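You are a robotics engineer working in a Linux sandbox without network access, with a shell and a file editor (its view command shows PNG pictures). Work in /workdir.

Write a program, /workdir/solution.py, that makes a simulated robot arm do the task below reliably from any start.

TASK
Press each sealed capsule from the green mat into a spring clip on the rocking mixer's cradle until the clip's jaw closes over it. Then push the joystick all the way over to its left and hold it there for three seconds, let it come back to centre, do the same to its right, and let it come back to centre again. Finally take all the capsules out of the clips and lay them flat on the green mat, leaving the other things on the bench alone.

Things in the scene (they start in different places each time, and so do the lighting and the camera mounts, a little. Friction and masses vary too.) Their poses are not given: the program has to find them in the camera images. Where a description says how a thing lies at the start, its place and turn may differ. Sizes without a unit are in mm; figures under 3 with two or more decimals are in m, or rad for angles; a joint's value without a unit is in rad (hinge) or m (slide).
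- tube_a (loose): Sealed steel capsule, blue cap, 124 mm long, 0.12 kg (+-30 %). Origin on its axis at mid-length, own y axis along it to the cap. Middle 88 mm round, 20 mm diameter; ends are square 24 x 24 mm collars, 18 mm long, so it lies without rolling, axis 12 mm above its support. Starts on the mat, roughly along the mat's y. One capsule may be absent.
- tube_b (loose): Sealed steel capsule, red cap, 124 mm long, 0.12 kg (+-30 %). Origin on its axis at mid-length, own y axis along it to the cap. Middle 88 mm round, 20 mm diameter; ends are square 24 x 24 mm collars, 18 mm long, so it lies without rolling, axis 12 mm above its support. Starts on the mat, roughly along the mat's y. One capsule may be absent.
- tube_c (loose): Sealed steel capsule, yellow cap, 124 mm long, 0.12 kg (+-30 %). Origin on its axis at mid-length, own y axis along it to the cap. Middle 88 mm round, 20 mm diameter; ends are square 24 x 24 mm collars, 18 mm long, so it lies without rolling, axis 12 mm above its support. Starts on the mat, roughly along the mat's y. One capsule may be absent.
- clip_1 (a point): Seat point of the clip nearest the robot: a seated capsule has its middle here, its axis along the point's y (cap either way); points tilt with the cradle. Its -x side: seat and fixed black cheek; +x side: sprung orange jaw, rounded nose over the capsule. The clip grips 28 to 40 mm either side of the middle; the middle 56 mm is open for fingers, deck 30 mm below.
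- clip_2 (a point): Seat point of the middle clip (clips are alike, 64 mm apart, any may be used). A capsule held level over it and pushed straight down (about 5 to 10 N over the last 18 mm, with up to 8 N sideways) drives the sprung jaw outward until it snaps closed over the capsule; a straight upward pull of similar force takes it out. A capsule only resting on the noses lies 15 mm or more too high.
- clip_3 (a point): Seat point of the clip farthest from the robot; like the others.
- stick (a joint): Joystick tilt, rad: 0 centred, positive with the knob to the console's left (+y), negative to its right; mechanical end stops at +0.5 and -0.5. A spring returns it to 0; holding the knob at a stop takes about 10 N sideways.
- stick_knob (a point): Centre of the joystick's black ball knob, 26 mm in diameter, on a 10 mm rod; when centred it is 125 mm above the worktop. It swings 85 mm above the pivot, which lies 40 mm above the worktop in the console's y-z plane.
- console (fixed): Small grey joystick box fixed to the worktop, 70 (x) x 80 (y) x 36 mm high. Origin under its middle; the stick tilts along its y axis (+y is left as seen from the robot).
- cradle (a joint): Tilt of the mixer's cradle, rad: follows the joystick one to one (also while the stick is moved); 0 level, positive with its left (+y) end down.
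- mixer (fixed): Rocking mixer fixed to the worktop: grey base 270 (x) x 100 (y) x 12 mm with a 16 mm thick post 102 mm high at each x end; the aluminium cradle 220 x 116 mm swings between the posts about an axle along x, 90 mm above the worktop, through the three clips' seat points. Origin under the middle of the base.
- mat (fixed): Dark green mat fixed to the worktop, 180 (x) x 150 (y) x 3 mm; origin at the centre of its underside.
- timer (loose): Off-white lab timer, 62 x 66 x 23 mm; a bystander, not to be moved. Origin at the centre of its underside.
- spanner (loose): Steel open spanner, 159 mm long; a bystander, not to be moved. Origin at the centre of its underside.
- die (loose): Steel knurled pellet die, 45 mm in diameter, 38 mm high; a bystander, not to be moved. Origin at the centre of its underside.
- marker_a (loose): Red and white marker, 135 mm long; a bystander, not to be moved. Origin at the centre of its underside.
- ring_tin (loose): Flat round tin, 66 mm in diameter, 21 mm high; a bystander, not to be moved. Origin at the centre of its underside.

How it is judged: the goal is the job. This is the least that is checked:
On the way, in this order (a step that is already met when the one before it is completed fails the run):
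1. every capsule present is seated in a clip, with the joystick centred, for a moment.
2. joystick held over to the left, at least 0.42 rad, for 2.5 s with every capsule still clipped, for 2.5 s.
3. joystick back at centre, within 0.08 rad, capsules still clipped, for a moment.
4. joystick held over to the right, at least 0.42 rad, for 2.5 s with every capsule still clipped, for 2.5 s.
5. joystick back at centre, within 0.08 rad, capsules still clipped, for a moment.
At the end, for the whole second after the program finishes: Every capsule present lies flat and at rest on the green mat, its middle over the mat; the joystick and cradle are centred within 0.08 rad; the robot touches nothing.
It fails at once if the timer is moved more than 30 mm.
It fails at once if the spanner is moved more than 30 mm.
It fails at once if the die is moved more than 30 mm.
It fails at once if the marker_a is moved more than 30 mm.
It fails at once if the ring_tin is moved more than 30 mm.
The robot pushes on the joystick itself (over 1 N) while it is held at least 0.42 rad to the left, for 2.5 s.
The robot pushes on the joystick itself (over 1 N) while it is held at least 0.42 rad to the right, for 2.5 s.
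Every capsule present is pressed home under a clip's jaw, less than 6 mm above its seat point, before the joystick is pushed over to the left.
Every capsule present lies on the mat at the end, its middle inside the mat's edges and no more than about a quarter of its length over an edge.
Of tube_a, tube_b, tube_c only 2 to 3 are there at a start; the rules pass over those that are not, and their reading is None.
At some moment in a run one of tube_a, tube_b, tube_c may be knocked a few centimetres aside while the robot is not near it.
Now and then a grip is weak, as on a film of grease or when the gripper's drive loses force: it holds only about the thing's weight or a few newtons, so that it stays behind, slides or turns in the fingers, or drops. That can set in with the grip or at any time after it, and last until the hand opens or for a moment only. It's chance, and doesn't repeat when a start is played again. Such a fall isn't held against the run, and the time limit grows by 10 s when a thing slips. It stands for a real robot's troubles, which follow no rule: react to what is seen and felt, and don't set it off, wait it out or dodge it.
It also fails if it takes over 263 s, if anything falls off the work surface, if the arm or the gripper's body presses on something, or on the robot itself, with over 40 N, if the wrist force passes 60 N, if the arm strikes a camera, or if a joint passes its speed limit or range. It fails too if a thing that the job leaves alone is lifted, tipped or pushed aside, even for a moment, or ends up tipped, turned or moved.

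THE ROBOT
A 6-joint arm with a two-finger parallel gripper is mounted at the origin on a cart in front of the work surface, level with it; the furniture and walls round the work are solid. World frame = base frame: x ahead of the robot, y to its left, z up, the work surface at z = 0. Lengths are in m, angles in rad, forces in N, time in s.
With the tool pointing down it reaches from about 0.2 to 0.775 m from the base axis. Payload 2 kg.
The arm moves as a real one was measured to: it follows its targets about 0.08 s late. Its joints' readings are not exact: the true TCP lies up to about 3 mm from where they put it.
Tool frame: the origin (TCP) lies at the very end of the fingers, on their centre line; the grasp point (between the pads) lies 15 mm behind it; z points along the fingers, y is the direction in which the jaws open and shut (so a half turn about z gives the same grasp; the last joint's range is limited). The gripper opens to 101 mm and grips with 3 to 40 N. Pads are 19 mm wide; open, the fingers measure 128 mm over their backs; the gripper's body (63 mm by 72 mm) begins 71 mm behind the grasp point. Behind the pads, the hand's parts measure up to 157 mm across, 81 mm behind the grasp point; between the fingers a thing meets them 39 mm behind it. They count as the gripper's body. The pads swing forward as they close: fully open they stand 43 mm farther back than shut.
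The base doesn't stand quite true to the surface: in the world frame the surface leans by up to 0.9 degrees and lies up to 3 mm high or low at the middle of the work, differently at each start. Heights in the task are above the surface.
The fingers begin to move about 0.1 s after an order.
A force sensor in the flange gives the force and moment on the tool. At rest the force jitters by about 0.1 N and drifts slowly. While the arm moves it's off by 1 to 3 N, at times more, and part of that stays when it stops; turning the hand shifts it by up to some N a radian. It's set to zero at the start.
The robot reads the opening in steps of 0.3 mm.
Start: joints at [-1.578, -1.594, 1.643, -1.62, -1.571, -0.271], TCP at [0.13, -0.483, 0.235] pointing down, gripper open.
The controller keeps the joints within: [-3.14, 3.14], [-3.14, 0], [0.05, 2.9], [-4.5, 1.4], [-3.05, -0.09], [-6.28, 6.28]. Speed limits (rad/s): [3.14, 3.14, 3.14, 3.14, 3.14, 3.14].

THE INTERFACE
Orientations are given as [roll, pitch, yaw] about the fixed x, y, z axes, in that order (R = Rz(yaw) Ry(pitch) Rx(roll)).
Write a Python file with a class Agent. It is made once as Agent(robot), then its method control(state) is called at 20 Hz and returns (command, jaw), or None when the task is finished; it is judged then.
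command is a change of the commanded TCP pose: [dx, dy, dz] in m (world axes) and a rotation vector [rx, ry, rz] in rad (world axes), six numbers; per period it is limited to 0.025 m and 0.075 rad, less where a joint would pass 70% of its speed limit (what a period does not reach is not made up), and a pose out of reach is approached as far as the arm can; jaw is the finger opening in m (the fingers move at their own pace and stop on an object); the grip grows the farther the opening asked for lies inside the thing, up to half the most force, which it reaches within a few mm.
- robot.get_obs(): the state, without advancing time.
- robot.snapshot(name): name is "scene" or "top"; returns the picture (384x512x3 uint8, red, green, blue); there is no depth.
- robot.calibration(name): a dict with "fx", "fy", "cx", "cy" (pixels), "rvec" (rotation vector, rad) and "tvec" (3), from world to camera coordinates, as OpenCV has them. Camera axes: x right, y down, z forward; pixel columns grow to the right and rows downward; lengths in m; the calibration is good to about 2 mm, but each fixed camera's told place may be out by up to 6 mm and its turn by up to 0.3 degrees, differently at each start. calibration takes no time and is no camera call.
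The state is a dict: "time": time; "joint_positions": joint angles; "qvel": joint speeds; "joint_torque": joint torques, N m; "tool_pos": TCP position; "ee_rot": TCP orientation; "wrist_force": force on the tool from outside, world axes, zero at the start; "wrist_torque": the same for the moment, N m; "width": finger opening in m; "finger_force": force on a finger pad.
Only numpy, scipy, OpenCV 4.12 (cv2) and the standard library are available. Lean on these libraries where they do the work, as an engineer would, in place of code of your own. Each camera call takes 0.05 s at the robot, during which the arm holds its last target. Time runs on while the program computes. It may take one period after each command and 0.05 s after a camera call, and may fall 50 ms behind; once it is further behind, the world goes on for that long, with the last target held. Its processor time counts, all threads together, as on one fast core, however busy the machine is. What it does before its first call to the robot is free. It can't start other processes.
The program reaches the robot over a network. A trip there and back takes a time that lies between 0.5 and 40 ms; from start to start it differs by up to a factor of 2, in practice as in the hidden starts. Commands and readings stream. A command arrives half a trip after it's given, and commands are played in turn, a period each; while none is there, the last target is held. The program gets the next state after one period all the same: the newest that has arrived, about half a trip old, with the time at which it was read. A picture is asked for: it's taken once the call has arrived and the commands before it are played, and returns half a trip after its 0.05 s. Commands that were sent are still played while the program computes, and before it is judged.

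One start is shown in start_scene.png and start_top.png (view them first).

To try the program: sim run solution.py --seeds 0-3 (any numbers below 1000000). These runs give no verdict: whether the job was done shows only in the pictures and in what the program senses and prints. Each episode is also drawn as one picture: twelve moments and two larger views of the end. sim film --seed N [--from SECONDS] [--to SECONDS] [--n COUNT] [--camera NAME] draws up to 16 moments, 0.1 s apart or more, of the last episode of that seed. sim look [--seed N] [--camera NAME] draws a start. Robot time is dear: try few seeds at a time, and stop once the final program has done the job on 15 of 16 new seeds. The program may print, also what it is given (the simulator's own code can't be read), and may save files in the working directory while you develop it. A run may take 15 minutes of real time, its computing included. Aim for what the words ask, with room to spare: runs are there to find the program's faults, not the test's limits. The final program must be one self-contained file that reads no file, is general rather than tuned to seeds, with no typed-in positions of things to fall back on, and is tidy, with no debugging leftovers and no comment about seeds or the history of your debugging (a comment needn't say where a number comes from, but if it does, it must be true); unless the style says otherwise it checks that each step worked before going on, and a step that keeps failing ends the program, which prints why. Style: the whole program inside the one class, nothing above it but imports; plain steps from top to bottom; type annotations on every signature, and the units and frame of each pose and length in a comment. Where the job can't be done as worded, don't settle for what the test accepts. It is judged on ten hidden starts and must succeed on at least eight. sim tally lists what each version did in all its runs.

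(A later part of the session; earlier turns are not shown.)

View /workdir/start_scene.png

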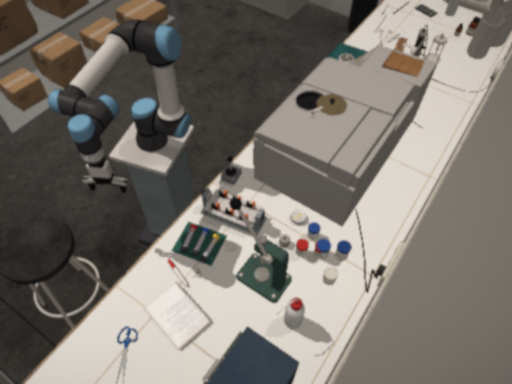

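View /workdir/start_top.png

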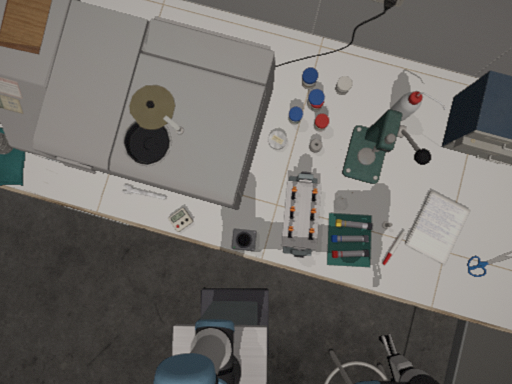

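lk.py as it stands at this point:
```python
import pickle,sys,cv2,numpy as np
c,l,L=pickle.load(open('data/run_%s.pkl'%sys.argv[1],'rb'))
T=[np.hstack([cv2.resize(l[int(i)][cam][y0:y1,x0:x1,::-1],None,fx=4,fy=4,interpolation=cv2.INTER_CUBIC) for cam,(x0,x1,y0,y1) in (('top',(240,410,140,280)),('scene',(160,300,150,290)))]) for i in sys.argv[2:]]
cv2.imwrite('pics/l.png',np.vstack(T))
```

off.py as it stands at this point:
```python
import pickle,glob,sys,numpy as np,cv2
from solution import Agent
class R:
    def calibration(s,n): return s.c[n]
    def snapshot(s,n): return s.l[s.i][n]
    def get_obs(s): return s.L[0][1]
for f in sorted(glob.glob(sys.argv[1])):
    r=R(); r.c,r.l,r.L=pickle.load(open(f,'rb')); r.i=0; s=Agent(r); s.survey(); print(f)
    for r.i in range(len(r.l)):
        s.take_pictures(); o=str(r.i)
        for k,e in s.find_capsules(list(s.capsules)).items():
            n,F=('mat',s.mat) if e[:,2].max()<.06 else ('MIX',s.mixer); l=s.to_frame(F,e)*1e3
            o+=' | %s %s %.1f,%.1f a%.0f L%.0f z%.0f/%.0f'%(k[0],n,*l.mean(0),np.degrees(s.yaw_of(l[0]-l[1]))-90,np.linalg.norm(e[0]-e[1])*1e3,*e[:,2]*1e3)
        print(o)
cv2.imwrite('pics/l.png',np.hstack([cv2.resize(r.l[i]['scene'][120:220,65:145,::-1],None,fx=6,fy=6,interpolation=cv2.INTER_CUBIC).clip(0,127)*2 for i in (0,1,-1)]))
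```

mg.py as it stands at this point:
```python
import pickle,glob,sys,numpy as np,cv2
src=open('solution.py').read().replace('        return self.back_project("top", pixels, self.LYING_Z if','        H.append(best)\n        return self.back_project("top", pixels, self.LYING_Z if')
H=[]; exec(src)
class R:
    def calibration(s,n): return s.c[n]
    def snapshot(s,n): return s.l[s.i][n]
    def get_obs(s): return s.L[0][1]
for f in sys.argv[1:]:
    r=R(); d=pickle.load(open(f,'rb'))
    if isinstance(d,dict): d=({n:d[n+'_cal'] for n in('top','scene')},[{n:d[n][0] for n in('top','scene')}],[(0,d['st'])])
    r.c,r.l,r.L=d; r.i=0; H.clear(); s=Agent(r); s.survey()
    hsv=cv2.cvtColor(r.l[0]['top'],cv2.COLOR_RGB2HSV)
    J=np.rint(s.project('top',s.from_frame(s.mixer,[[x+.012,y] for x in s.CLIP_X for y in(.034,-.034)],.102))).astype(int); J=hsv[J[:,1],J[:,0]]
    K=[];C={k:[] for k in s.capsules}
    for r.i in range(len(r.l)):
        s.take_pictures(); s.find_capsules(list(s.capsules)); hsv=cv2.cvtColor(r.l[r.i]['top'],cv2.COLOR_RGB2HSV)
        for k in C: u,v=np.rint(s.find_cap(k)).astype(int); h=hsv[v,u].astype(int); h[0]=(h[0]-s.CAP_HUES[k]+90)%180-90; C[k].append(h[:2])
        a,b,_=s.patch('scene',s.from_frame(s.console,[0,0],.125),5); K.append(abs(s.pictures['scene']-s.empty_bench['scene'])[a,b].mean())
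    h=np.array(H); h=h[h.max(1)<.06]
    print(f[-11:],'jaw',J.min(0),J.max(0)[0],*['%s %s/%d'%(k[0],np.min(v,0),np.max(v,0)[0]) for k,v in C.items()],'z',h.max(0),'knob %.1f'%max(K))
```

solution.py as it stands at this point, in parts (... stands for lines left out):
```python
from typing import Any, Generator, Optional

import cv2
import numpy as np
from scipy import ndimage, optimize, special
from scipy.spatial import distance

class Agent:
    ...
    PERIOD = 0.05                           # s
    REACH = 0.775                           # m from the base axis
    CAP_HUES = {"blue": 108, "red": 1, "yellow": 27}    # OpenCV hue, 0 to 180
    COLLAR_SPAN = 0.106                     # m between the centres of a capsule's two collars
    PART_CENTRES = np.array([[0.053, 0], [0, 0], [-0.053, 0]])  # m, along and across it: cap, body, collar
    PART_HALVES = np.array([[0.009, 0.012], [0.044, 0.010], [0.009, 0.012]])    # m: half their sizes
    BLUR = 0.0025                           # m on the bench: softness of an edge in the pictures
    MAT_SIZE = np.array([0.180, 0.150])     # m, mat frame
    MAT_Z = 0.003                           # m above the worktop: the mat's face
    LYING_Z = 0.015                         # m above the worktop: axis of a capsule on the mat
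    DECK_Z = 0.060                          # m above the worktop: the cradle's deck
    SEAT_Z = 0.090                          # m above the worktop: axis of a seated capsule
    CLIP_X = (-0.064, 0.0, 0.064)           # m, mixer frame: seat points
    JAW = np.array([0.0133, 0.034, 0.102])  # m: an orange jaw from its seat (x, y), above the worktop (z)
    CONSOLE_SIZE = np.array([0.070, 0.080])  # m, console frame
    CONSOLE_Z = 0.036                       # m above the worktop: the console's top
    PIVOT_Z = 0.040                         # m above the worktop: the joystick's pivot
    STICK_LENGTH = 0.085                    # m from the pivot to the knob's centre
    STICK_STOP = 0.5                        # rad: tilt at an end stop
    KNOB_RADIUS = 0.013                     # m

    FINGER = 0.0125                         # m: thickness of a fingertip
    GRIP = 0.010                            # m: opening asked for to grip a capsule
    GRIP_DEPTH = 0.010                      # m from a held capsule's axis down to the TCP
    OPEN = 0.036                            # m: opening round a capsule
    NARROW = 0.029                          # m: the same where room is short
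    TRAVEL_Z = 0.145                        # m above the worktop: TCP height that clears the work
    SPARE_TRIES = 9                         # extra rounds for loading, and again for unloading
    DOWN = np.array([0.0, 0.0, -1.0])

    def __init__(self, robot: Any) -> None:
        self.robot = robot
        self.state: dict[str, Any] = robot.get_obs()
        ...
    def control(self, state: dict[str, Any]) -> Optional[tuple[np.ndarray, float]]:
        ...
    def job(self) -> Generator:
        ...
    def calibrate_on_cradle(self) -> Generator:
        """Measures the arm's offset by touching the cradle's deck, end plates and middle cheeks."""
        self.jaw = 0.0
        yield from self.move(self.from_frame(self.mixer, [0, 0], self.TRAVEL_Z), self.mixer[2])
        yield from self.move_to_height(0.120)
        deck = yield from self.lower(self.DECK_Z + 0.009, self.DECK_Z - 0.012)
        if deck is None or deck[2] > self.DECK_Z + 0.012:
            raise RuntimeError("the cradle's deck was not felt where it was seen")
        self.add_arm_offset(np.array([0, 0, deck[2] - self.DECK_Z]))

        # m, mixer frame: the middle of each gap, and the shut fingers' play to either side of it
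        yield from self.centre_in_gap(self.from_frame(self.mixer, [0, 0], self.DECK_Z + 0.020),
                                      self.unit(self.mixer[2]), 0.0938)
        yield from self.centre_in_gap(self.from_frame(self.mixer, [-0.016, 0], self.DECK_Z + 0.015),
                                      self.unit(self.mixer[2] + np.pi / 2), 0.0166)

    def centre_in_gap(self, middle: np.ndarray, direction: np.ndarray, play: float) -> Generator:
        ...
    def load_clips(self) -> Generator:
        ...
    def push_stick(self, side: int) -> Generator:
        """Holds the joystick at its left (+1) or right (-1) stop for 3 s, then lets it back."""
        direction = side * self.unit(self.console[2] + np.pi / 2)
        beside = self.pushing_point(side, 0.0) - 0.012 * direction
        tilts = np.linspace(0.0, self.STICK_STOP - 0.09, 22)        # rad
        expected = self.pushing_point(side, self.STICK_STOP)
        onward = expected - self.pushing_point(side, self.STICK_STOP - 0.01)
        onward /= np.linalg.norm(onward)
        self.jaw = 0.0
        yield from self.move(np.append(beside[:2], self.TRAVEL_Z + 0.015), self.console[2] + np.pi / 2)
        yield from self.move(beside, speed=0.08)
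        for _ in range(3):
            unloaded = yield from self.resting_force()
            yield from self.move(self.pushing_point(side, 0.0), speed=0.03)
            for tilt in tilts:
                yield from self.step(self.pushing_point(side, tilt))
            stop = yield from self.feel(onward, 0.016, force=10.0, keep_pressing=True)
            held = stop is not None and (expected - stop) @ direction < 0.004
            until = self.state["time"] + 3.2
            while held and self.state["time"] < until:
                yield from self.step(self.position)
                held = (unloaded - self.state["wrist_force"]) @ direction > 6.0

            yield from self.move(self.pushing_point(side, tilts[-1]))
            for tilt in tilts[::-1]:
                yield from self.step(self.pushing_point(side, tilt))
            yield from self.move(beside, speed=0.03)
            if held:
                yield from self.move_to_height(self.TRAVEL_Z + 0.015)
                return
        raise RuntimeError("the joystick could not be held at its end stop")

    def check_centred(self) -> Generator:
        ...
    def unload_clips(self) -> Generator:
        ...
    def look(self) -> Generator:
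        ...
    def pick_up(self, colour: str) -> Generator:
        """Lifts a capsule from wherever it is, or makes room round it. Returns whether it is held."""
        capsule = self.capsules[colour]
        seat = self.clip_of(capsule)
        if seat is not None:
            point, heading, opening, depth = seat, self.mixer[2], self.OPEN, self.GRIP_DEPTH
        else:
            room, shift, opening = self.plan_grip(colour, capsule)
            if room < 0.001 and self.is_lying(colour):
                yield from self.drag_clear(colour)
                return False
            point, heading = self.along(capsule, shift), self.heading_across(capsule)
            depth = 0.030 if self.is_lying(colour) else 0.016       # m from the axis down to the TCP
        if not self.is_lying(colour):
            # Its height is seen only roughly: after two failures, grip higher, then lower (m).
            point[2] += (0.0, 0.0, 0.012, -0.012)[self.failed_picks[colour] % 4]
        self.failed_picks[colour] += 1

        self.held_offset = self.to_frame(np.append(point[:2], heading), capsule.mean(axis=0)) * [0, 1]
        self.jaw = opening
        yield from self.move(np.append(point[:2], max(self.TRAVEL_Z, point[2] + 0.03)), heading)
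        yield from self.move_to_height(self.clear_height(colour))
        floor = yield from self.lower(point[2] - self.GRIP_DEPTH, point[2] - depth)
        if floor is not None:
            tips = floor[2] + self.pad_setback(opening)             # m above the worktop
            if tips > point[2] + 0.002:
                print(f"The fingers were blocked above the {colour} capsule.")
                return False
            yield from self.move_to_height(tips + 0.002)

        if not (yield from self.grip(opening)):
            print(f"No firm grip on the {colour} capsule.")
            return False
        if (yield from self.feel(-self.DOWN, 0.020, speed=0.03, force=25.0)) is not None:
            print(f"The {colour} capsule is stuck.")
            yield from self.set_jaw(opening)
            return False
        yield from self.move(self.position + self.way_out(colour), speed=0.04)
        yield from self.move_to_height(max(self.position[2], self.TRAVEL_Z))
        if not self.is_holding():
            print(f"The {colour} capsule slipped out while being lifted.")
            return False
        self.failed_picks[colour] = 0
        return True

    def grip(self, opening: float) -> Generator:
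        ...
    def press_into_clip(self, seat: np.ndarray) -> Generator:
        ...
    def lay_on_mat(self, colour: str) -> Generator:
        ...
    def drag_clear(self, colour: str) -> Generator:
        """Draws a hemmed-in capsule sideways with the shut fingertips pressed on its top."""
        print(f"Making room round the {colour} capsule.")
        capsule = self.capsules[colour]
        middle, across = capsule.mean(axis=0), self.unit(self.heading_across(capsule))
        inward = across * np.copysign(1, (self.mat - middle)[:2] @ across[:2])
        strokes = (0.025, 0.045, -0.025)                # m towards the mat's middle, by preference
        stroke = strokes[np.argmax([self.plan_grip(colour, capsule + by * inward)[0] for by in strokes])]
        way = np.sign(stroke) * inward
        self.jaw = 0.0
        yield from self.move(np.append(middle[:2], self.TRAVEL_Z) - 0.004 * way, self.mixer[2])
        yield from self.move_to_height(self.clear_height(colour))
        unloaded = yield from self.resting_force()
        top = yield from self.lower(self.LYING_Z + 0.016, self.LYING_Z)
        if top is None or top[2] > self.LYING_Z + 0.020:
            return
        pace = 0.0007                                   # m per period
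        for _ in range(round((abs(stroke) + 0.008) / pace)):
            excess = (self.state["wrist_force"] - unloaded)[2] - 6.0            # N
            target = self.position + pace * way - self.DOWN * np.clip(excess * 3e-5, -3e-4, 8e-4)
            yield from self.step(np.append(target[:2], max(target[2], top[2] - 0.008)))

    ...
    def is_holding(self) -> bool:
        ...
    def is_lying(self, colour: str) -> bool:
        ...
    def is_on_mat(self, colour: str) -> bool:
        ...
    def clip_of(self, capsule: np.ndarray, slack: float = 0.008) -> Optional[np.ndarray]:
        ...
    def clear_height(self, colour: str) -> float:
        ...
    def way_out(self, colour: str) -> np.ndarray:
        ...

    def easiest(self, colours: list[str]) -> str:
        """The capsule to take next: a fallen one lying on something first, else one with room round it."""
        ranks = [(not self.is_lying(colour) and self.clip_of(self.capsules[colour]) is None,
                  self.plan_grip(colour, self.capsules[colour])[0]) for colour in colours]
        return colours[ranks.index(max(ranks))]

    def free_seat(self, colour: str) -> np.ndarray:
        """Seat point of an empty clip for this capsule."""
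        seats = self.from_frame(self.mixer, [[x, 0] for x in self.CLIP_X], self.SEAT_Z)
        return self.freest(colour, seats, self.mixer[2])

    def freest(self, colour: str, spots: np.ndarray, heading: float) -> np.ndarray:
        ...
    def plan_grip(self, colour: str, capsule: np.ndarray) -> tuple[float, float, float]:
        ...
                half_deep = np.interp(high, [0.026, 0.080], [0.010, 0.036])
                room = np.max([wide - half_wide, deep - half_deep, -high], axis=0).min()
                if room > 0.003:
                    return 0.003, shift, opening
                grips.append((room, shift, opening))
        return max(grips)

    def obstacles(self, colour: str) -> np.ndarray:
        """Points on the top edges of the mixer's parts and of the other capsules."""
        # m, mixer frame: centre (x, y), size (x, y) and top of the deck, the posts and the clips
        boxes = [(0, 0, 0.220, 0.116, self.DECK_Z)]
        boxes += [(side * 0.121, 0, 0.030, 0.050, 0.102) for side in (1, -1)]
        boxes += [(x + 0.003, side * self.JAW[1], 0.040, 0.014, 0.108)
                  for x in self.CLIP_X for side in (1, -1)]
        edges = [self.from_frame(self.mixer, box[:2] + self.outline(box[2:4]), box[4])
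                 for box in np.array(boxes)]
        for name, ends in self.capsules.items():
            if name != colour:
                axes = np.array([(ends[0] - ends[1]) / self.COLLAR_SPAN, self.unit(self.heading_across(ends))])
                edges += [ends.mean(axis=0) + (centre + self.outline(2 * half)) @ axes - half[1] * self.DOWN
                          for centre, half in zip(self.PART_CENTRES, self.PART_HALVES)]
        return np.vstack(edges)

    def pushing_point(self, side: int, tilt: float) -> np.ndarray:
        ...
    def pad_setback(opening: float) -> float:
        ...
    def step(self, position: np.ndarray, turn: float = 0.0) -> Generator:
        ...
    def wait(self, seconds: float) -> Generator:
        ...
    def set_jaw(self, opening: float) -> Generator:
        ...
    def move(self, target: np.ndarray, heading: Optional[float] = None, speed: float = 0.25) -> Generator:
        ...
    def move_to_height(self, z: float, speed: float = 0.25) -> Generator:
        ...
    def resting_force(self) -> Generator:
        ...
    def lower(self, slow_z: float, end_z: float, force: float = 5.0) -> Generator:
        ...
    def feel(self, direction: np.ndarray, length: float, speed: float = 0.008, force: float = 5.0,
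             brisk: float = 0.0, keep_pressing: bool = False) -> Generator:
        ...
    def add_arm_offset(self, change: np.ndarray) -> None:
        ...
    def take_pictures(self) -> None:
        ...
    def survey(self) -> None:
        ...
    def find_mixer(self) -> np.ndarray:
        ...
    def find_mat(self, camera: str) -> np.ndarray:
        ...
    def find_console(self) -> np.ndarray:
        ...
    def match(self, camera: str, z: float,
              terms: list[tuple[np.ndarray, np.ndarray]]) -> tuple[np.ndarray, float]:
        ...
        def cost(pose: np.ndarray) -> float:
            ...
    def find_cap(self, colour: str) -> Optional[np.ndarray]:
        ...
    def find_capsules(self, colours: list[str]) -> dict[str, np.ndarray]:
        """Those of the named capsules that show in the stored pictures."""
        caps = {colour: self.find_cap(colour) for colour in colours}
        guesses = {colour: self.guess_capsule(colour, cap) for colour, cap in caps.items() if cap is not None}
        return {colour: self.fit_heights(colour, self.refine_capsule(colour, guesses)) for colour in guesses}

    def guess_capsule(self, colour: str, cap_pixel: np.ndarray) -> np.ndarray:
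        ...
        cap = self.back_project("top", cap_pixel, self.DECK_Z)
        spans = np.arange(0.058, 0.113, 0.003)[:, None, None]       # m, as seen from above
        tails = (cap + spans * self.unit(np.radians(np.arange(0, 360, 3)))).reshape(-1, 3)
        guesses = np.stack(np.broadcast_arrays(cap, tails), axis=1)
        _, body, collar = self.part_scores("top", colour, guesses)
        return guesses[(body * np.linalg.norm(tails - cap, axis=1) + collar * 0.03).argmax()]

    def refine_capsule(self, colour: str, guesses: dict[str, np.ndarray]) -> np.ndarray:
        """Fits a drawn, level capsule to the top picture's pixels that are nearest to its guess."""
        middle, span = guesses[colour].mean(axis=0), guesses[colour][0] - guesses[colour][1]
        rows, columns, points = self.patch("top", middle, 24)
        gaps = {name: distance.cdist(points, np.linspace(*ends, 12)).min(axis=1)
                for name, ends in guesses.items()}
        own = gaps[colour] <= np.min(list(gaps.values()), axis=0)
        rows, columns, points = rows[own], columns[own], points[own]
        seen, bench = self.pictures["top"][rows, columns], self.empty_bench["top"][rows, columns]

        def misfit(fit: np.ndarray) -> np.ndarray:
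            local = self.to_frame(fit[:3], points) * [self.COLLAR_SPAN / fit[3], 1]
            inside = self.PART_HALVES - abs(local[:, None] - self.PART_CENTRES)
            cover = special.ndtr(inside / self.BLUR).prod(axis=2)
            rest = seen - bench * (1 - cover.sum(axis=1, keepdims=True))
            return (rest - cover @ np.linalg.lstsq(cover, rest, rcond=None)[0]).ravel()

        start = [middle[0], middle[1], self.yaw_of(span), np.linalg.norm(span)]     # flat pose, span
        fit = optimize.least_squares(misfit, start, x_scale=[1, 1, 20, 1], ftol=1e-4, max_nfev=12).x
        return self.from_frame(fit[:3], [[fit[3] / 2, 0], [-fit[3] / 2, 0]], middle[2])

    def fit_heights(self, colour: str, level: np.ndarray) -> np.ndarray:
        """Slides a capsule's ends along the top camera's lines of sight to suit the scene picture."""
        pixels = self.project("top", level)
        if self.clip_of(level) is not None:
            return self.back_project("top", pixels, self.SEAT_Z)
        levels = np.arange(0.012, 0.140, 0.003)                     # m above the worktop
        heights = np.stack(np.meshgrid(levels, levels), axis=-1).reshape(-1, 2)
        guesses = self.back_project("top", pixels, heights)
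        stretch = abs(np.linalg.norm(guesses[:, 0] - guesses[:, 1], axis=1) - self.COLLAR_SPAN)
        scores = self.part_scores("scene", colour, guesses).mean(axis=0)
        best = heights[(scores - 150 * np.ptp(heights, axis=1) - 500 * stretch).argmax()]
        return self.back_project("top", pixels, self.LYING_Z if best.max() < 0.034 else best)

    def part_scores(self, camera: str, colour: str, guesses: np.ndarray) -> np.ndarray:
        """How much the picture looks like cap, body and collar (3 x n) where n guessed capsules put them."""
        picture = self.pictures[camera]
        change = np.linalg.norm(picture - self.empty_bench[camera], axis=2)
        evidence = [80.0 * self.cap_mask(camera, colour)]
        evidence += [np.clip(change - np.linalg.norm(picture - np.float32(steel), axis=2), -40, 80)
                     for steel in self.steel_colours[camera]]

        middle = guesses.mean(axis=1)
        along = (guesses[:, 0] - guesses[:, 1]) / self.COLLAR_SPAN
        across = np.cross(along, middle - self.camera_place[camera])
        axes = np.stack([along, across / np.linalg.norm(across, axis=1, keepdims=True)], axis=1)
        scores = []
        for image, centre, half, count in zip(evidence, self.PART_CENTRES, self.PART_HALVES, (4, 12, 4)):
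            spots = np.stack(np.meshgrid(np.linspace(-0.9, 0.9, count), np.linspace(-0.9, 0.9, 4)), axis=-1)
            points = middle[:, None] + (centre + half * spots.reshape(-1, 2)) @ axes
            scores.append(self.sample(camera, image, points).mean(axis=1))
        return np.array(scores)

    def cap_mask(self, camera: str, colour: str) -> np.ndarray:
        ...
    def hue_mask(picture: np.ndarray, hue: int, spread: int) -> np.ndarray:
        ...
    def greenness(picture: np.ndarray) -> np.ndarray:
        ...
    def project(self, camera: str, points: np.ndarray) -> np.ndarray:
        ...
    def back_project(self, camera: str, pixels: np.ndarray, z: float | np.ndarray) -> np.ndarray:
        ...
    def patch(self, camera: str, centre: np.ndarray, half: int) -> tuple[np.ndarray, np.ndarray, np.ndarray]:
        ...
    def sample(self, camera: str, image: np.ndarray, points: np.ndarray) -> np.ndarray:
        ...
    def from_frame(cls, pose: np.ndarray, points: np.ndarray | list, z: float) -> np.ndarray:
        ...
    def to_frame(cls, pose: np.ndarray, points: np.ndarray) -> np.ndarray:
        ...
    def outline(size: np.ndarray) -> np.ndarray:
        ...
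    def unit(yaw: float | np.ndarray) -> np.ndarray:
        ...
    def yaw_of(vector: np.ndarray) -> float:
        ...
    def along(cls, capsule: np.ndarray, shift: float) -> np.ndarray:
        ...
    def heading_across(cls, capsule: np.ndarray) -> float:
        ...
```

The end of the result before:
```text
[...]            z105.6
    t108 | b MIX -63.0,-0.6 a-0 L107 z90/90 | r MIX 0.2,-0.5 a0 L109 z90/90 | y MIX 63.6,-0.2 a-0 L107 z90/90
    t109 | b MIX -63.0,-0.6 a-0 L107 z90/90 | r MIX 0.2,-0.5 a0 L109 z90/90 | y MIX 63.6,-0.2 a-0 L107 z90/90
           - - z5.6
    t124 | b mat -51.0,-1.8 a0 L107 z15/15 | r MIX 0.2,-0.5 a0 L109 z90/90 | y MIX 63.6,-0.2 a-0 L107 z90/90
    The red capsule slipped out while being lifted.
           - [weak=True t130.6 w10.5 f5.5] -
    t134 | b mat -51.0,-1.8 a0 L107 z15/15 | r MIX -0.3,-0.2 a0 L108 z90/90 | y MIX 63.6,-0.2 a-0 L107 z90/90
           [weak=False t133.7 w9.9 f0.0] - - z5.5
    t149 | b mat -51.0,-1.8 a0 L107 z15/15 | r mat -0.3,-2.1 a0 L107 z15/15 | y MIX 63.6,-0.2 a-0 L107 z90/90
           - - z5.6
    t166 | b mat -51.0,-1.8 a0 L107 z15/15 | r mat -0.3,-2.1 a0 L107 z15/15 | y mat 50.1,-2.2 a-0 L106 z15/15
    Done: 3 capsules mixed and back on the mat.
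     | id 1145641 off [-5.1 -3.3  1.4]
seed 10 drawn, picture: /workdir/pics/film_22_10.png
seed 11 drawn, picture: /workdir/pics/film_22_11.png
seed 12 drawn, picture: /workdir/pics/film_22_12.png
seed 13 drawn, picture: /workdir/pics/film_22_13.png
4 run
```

```bash
cd /workdir; for f in data/run_*; do cp $f keep/b_$(basename $f); done; rm keep/b_run_{1166151,1258436,1275010}.pkl; python3 lk.py 1388318 1 2 3; python3 - <<'E'
import pickle,numpy as np,cv2
from solution import Agent
class R:
    def calibration(s,n): return s.c[n]
    def snapshot(s,n): return s.l[s.i][n]
    def get_obs(s): return s.L[0][1]
r=R(); r.c,r.l,r.L=pickle.load(open('data/run_1388318.pkl','rb')); r.i=0; s=Agent(r); s.survey()
u,v=np.int32(s.find_cap('yellow'))
for r.i in (0,2,3):
    s.take_pictures(); print(r.i,s.find_cap('yellow'),s.find_cap('red'))
    h=cv2.cvtColor(r.l[r.i]['top'],cv2.COLOR_RGB2HSV)
    n,_,st,c=cv2.connectedComponentsWithStats(np.uint8(s.cap_mask('top','yellow')))
    for a,b in zip(st[1:],c[1:]):
        if a[4]>4: print(a,h[int(b[1]+.5),int(b[0]+.5)],r.l[r.i]['top'][int(b[1]+.5),int(b[0]+.5)])
    for k in ('red','yellow'): print(k,s.to_frame(s.mat,s.guess_capsule(k,s.find_cap(k))).round(3).tolist())
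print(s.steel_colours)
E
```

View /workdir/pics/l.png

```text
0 [311.56097561 236.92682927] [311.625 249.875]
[309 234   7   7  42] [ 28 130 200] [200 194  98]
[318 234   1   5   5] [ 27  81 183] [183 178 125]
red [[-0.051, 0.063], [-0.036, -0.039]]
yellow [[-0.007, 0.063], [0.007, -0.039]]
2 [311.86046512 235.02325581] [313.15625 242.09375]
[309 232   7   8  44] [ 28 131 201] [201 194  98]
red [[-0.025, 0.057], [0.017, -0.04]]
yellow [[-0.001, 0.062], [0.003, -0.041]]
3 [312.5  221.15] [314.  228.5]
[310 218   6   8  42] [ 28 130 202] [202 194  99]
red [[0.022, 0.055], [0.052, -0.044]]
yellow [[0.046, 0.06], [0.066, 0.17]]
{'top': array([[131. , 127. , 128.5],
       [ 85.4,  89. ,  88. ]]), 'scene': array([[129., 129., 123.],
       [ 78.,  83.,  75.]])}
```

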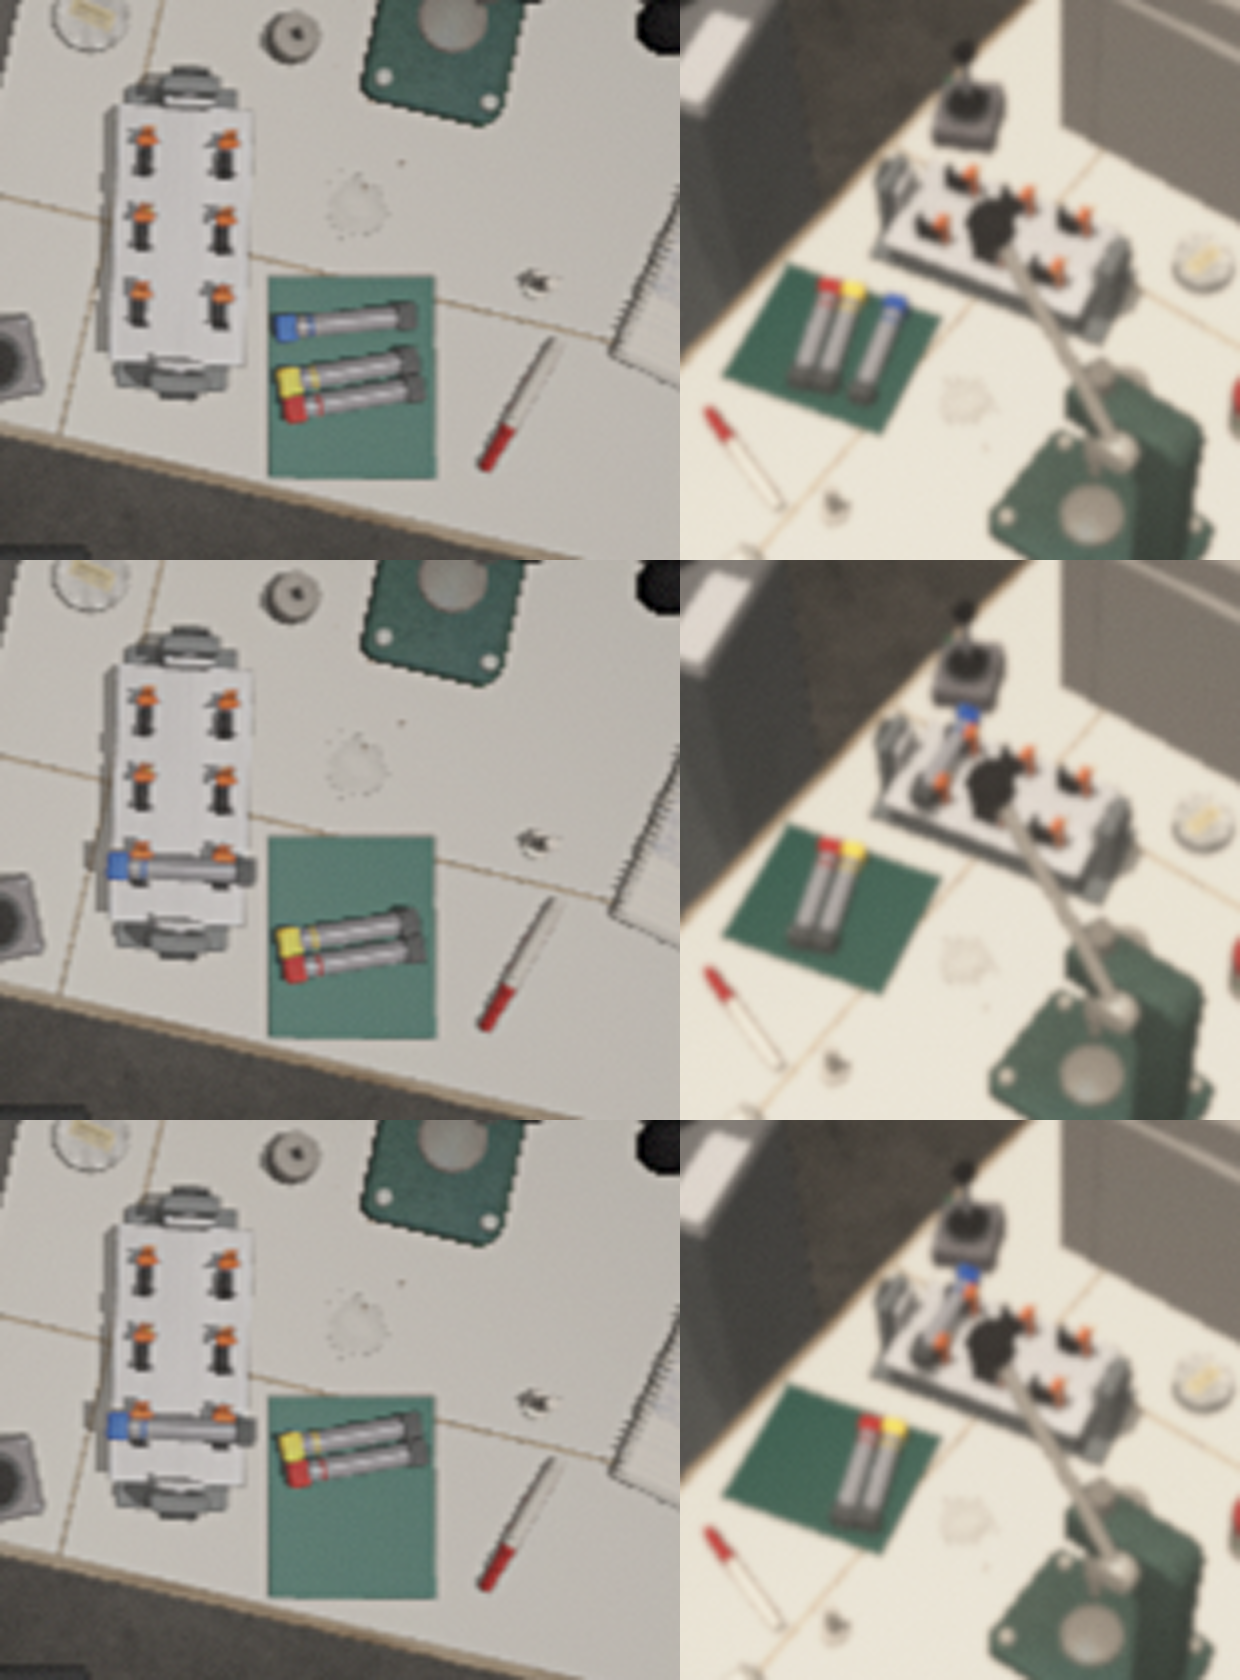

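```bash
cd /workdir; python3 off.py 'keep/*' > before.txt; python3 - <<'E'
def rep(s,a,b):
    assert s.count(a)==1,a
    return s.replace(a,b)
s=open('solution.py').read()
s=rep(s,s[s.index("        guesses = {colour: self.guess_capsule"):s.index("    def refine_capsule")],'''        guesses = self.guess_capsules({colour: cap for colour, cap in caps.items() if cap is not None})
        return {colour: self.fit_heights(colour, self.refine_capsule(colour, guesses)) for colour in guesses}

    def guess_capsules(self, caps: dict[str, np.ndarray]) -> dict[str, np.ndarray]:
        """Level capsules from these cap pixels that best explain the top picture without overlapping."""
        count, dots = 24, 12        # guesses kept for each capsule; points along each guess
        choices = dict(zip(caps, np.indices([count] * len(caps))))
        total = np.zeros([count] * len(caps))
        guesses, lines = {}, {}
        for colour, cap in caps.items():
            guesses[colour], scores = self.likely_directions(colour, cap, count)
            lines[colour] = np.linspace(*guesses[colour].swapaxes(0, 1), dots, axis=1).reshape(-1, 3)
            total += scores[choices[colour]]
        for one, other in combinations(caps, 2):
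            gaps = distance.cdist(lines[one], lines[other]).reshape(count, dots, count, dots).min(axis=3)
            overlap = np.clip(1 - gaps / 0.022, 0, 1).mean(axis=1)
            total -= overlap[choices[one], choices[other]]
        return {colour: guesses[colour][choices[colour].flat[total.argmax()]] for colour in caps}

    def likely_directions(self, colour: str, pixel: np.ndarray, count: int) -> tuple[np.ndarray, np.ndarray]:
        """The best level capsules running from a cap's pixel in different directions, and their scores."""
        cap = self.back_project("top", pixel, self.DECK_Z)
        spans = np.arange(0.058, 0.113, 0.003)                      # m, as seen from above
        tails = cap + spans[:, None] * self.unit(np.radians(np.arange(0, 360, 3)))[:, None]
        guesses = np.stack(np.broadcast_arrays(cap, tails), axis=2)
        _, body, collar = self.part_scores("top", colour, guesses.reshape(-1, 2, 3)).reshape(3, -1, len(spans))
        scores = body * spans / self.COLLAR_SPAN + 0.5 * collar
        best = np.argsort(-scores.max(axis=1))[:count]
        return guesses[best, scores[best].argmax(axis=1)], scores[best].max(axis=1)

''')
s=rep(s,s[s.index("        evidence = [80.0"):s.index("        middle = guesses.mean(axis=1)")],'''        evidence = [self.cap_mask(camera, colour).astype(np.float32)]
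        for steel in np.float32(self.steel_colours[camera]):
            shade = np.clip(picture @ steel / (steel @ steel), 0.8, 1.25)
            unlike = np.linalg.norm(picture - shade[..., None] * steel, axis=2)
            evidence.append((change - unlike) / (change + unlike + 10))

''')
s=rep(s,"scores - 150 * np.ptp(heights, axis=1) - 500 * stretch","scores - 2 * np.ptp(heights, axis=1) - 6 * stretch")
s=rep(s,"from typing","from itertools import combinations\nfrom typing")
s=rep(s,s[s.index("        capsule = self.capsules[colour]\n        middle, across"):s.index("        self.jaw = 0.0\n        yield from self.move(np.append(middle")],'''        middle = self.capsules[colour].mean(axis=0)
        _, stroke = self.plan_drag(colour)
        length = np.linalg.norm(stroke)
        way = stroke / length
''')
s=rep(s,"abs(stroke) + 0.008","length + 0.008")
s=rep(s,s[s.index('        """The capsule to take next'):s.index("    def free_seat")],'''        """The capsule to handle next.

        First comes one that has fallen onto something, then one with room round it, then the one
        that is best dragged clear without straying from the mat.
        """
        ranks = {}
        for colour in colours:
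            capsule = self.capsules[colour]
            fallen = not self.is_lying(colour) and self.clip_of(capsule) is None
            room = self.plan_grip(colour, capsule)[0]
            if room >= self.LEAST_ROOM:
                ranks[colour] = (fallen, True, room, 0.0)
            else:
                room, stroke = self.plan_drag(colour)
                straying = np.linalg.norm(self.to_frame(self.mat, capsule.mean(axis=0) + stroke))
                ranks[colour] = (fallen, False, room, -straying)
        return max(colours, key=ranks.get)

''')
s=rep(s,"room < 0.001 and","room < self.LEAST_ROOM and")
s=rep(s,"    TRAVEL_Z =","    LEAST_ROOM = 0.001                      # m: least clearance round the open hand for a grip\n    TRAVEL_Z =")
s=rep(s,"    def obstacles(",'''    def plan_drag(self, colour: str) -> tuple[float, np.ndarray]:
        """Room round the hand (m) after the best sideways stroke, and that stroke (m, bench frame)."""
        capsule = self.capsules[colour]
        across = self.unit(self.heading_across(capsule))
        inward = across * np.copysign(1, (self.mat - capsule.mean(axis=0))[:2] @ across[:2])
        strokes = np.outer([0.025, -0.025, 0.045], inward)          # by preference
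        rooms = [self.plan_grip(colour, capsule + stroke)[0] for stroke in strokes]
        return max(rooms), strokes[np.argmax(rooms)]

    def obstacles(''')
open('solution.py','w').write(s)
E
python3 off.py 'keep/*' > after.txt; cat > cmp.py <<'E'
import re,numpy as np
for a,b in zip(open('before.txt'),open('after.txt')):
    if a.startswith('keep'): print(a.strip()); continue
    for x,y in zip(a.split('|')[1:],b.split('|')[1:]):
        p,q=[np.array(re.findall(r'-?\d+\.?\d*',t),float) for t in (x,y)]
        if (abs(p-q)>[1,1,1.5,2,4,4]).any(): print('  ',a.split('|')[0],x.strip(),' -> ',y.strip())
E
python3 cmp.py; python3 mg.py data/s?.pkl keep/b_*
```

```text
keep/b_run_1145641.pkl
keep/b_run_1243992.pkl
keep/b_run_1380618.pkl
keep/b_run_1388318.pkl
   2  r mat -6.8,-0.2 a23 L111 z15/15  ->  r mat -18.7,-1.8 a9 L107 z15/15
   2  y mat -5.6,0.3 a-3 L108 z15/15  ->  y mat 3.9,2.3 a8 L105 z15/15
   3  y MIX -66.8,-41.6 a-187 L110 z90/90  ->  y mat 52.4,-0.1 a8 L106 z15/15
   4  y MIX -66.8,-41.6 a-187 L110 z90/90  ->  y mat 52.4,-0.1 a8 L106 z15/15
   5  y MIX -66.8,-41.6 a-187 L110 z90/90  ->  y mat 52.4,-0.1 a8 L106 z15/15
   6  y MIX -66.8,-41.6 a-187 L110 z90/90  ->  y mat 52.4,-0.2 a8 L106 z15/15
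   7  y MIX -66.8,-41.6 a-187 L110 z90/90  ->  y mat 52.5,-0.1 a8 L106 z15/15
   8  y MIX -66.8,-41.7 a-187 L110 z90/90  ->  y mat 52.4,-0.1 a8 L106 z15/15
   9  y MIX -66.8,-41.6 a-187 L110 z90/90  ->  y mat 52.4,-0.1 a8 L106 z15/15
   10  y MIX -66.8,-41.7 a-187 L110 z90/90  ->  y mat 52.4,-0.2 a8 L106 z15/15
   11  y MIX -66.8,-41.6 a-187 L110 z90/90  ->  y mat 52.4,-0.2 a8 L106 z15/15
   12  y MIX -66.8,-41.6 a-187 L110 z90/90  ->  y mat 52.4,-0.1 a8 L106 z15/15
keep/b_run_1506795.pkl
keep/b_run_1539253.pkl
keep/run_1166151.pkl
   1  y mat -2.7,-11.4 a-9 L111 z15/15  ->  y mat -4.2,-10.9 a-10 L110 z15/15
keep/run_1243992.pkl
keep/run_1258436.pkl
keep/run_1275010.pkl
data/s0.pkl jaw [ 13 187 190] 13 b [  0 180]/0 r [  0 195]/0 z [0.021 0.018] knob 0.0
data/s1.pkl jaw [ 12 187 186] 13 b [ -1 168]/-1 r [  0 190]/0 z [0.021 0.021] knob 0.0
data/s2.pkl jaw [ 13 189 189] 14 r [  0 192]/0 y [ -3 162]/-3 z [0.021 0.021] knob 0.0
data/s3.pkl jaw [ 12 176 177] 13 b [  0 144]/0 y [ -3 143]/-3 z [0.021 0.021] knob 0.0
data/s4.pkl jaw [ 15 173 172] 19 b [ -1 163]/-1 r [  1 173]/1 y [  4 146]/4 z [0.021 0.021] knob 0.0
data/s5.pkl jaw [ 15 179 171] 18 r [  1 168]/1 y [  4 135]/4 z [0.021 0.021] knob 0.0
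data/s6.pkl jaw [ 14 140 161] 18 r [  0 153]/0 y [  3 120]/3 z [0.021 0.021] knob 0.0
data/s7.pkl jaw [ 14 181 162] 17 b [  1 177]/1 r [  0 180]/0 y [  3 145]/3 z [0.021 0.021] knob 0.0
1145641.pkl jaw [ 11 156 180] 13 b [  0 133]/1 r [  0 146]/1 y [ -2 127]/-1 z [0.024 0.021] knob 1.4
1243992.pkl jaw [ 15 173 172] 19 b [ -1 163]/-1 r [  0 171]/1 y [  3 145]/4 z [0.021 0.021] knob 1.2
1380618.pkl jaw [ 12 194 169] 12 b [  0 183]/1 y [ -1 161]/-1 z [0.021 0.021] knob 1.3
1388318.pkl jaw [ 10 161 179] 12 b [  0 126]/1 r [  0 154]/1 y [  1 129]/1 z [0.021 0.021] knob 1.2
1506795.pkl jaw [ 14 181 162] 17 b [  0 175]/1 r [  0 177]/1 y [  3 144]/3 z [0.021 0.021] knob 1.9
1539253.pkl jaw [ 14 176 177] 17 b [  0 151]/0 r [  0 171]/0 y [  3 142]/3 z [0.024 0.021] knob 1.5
```

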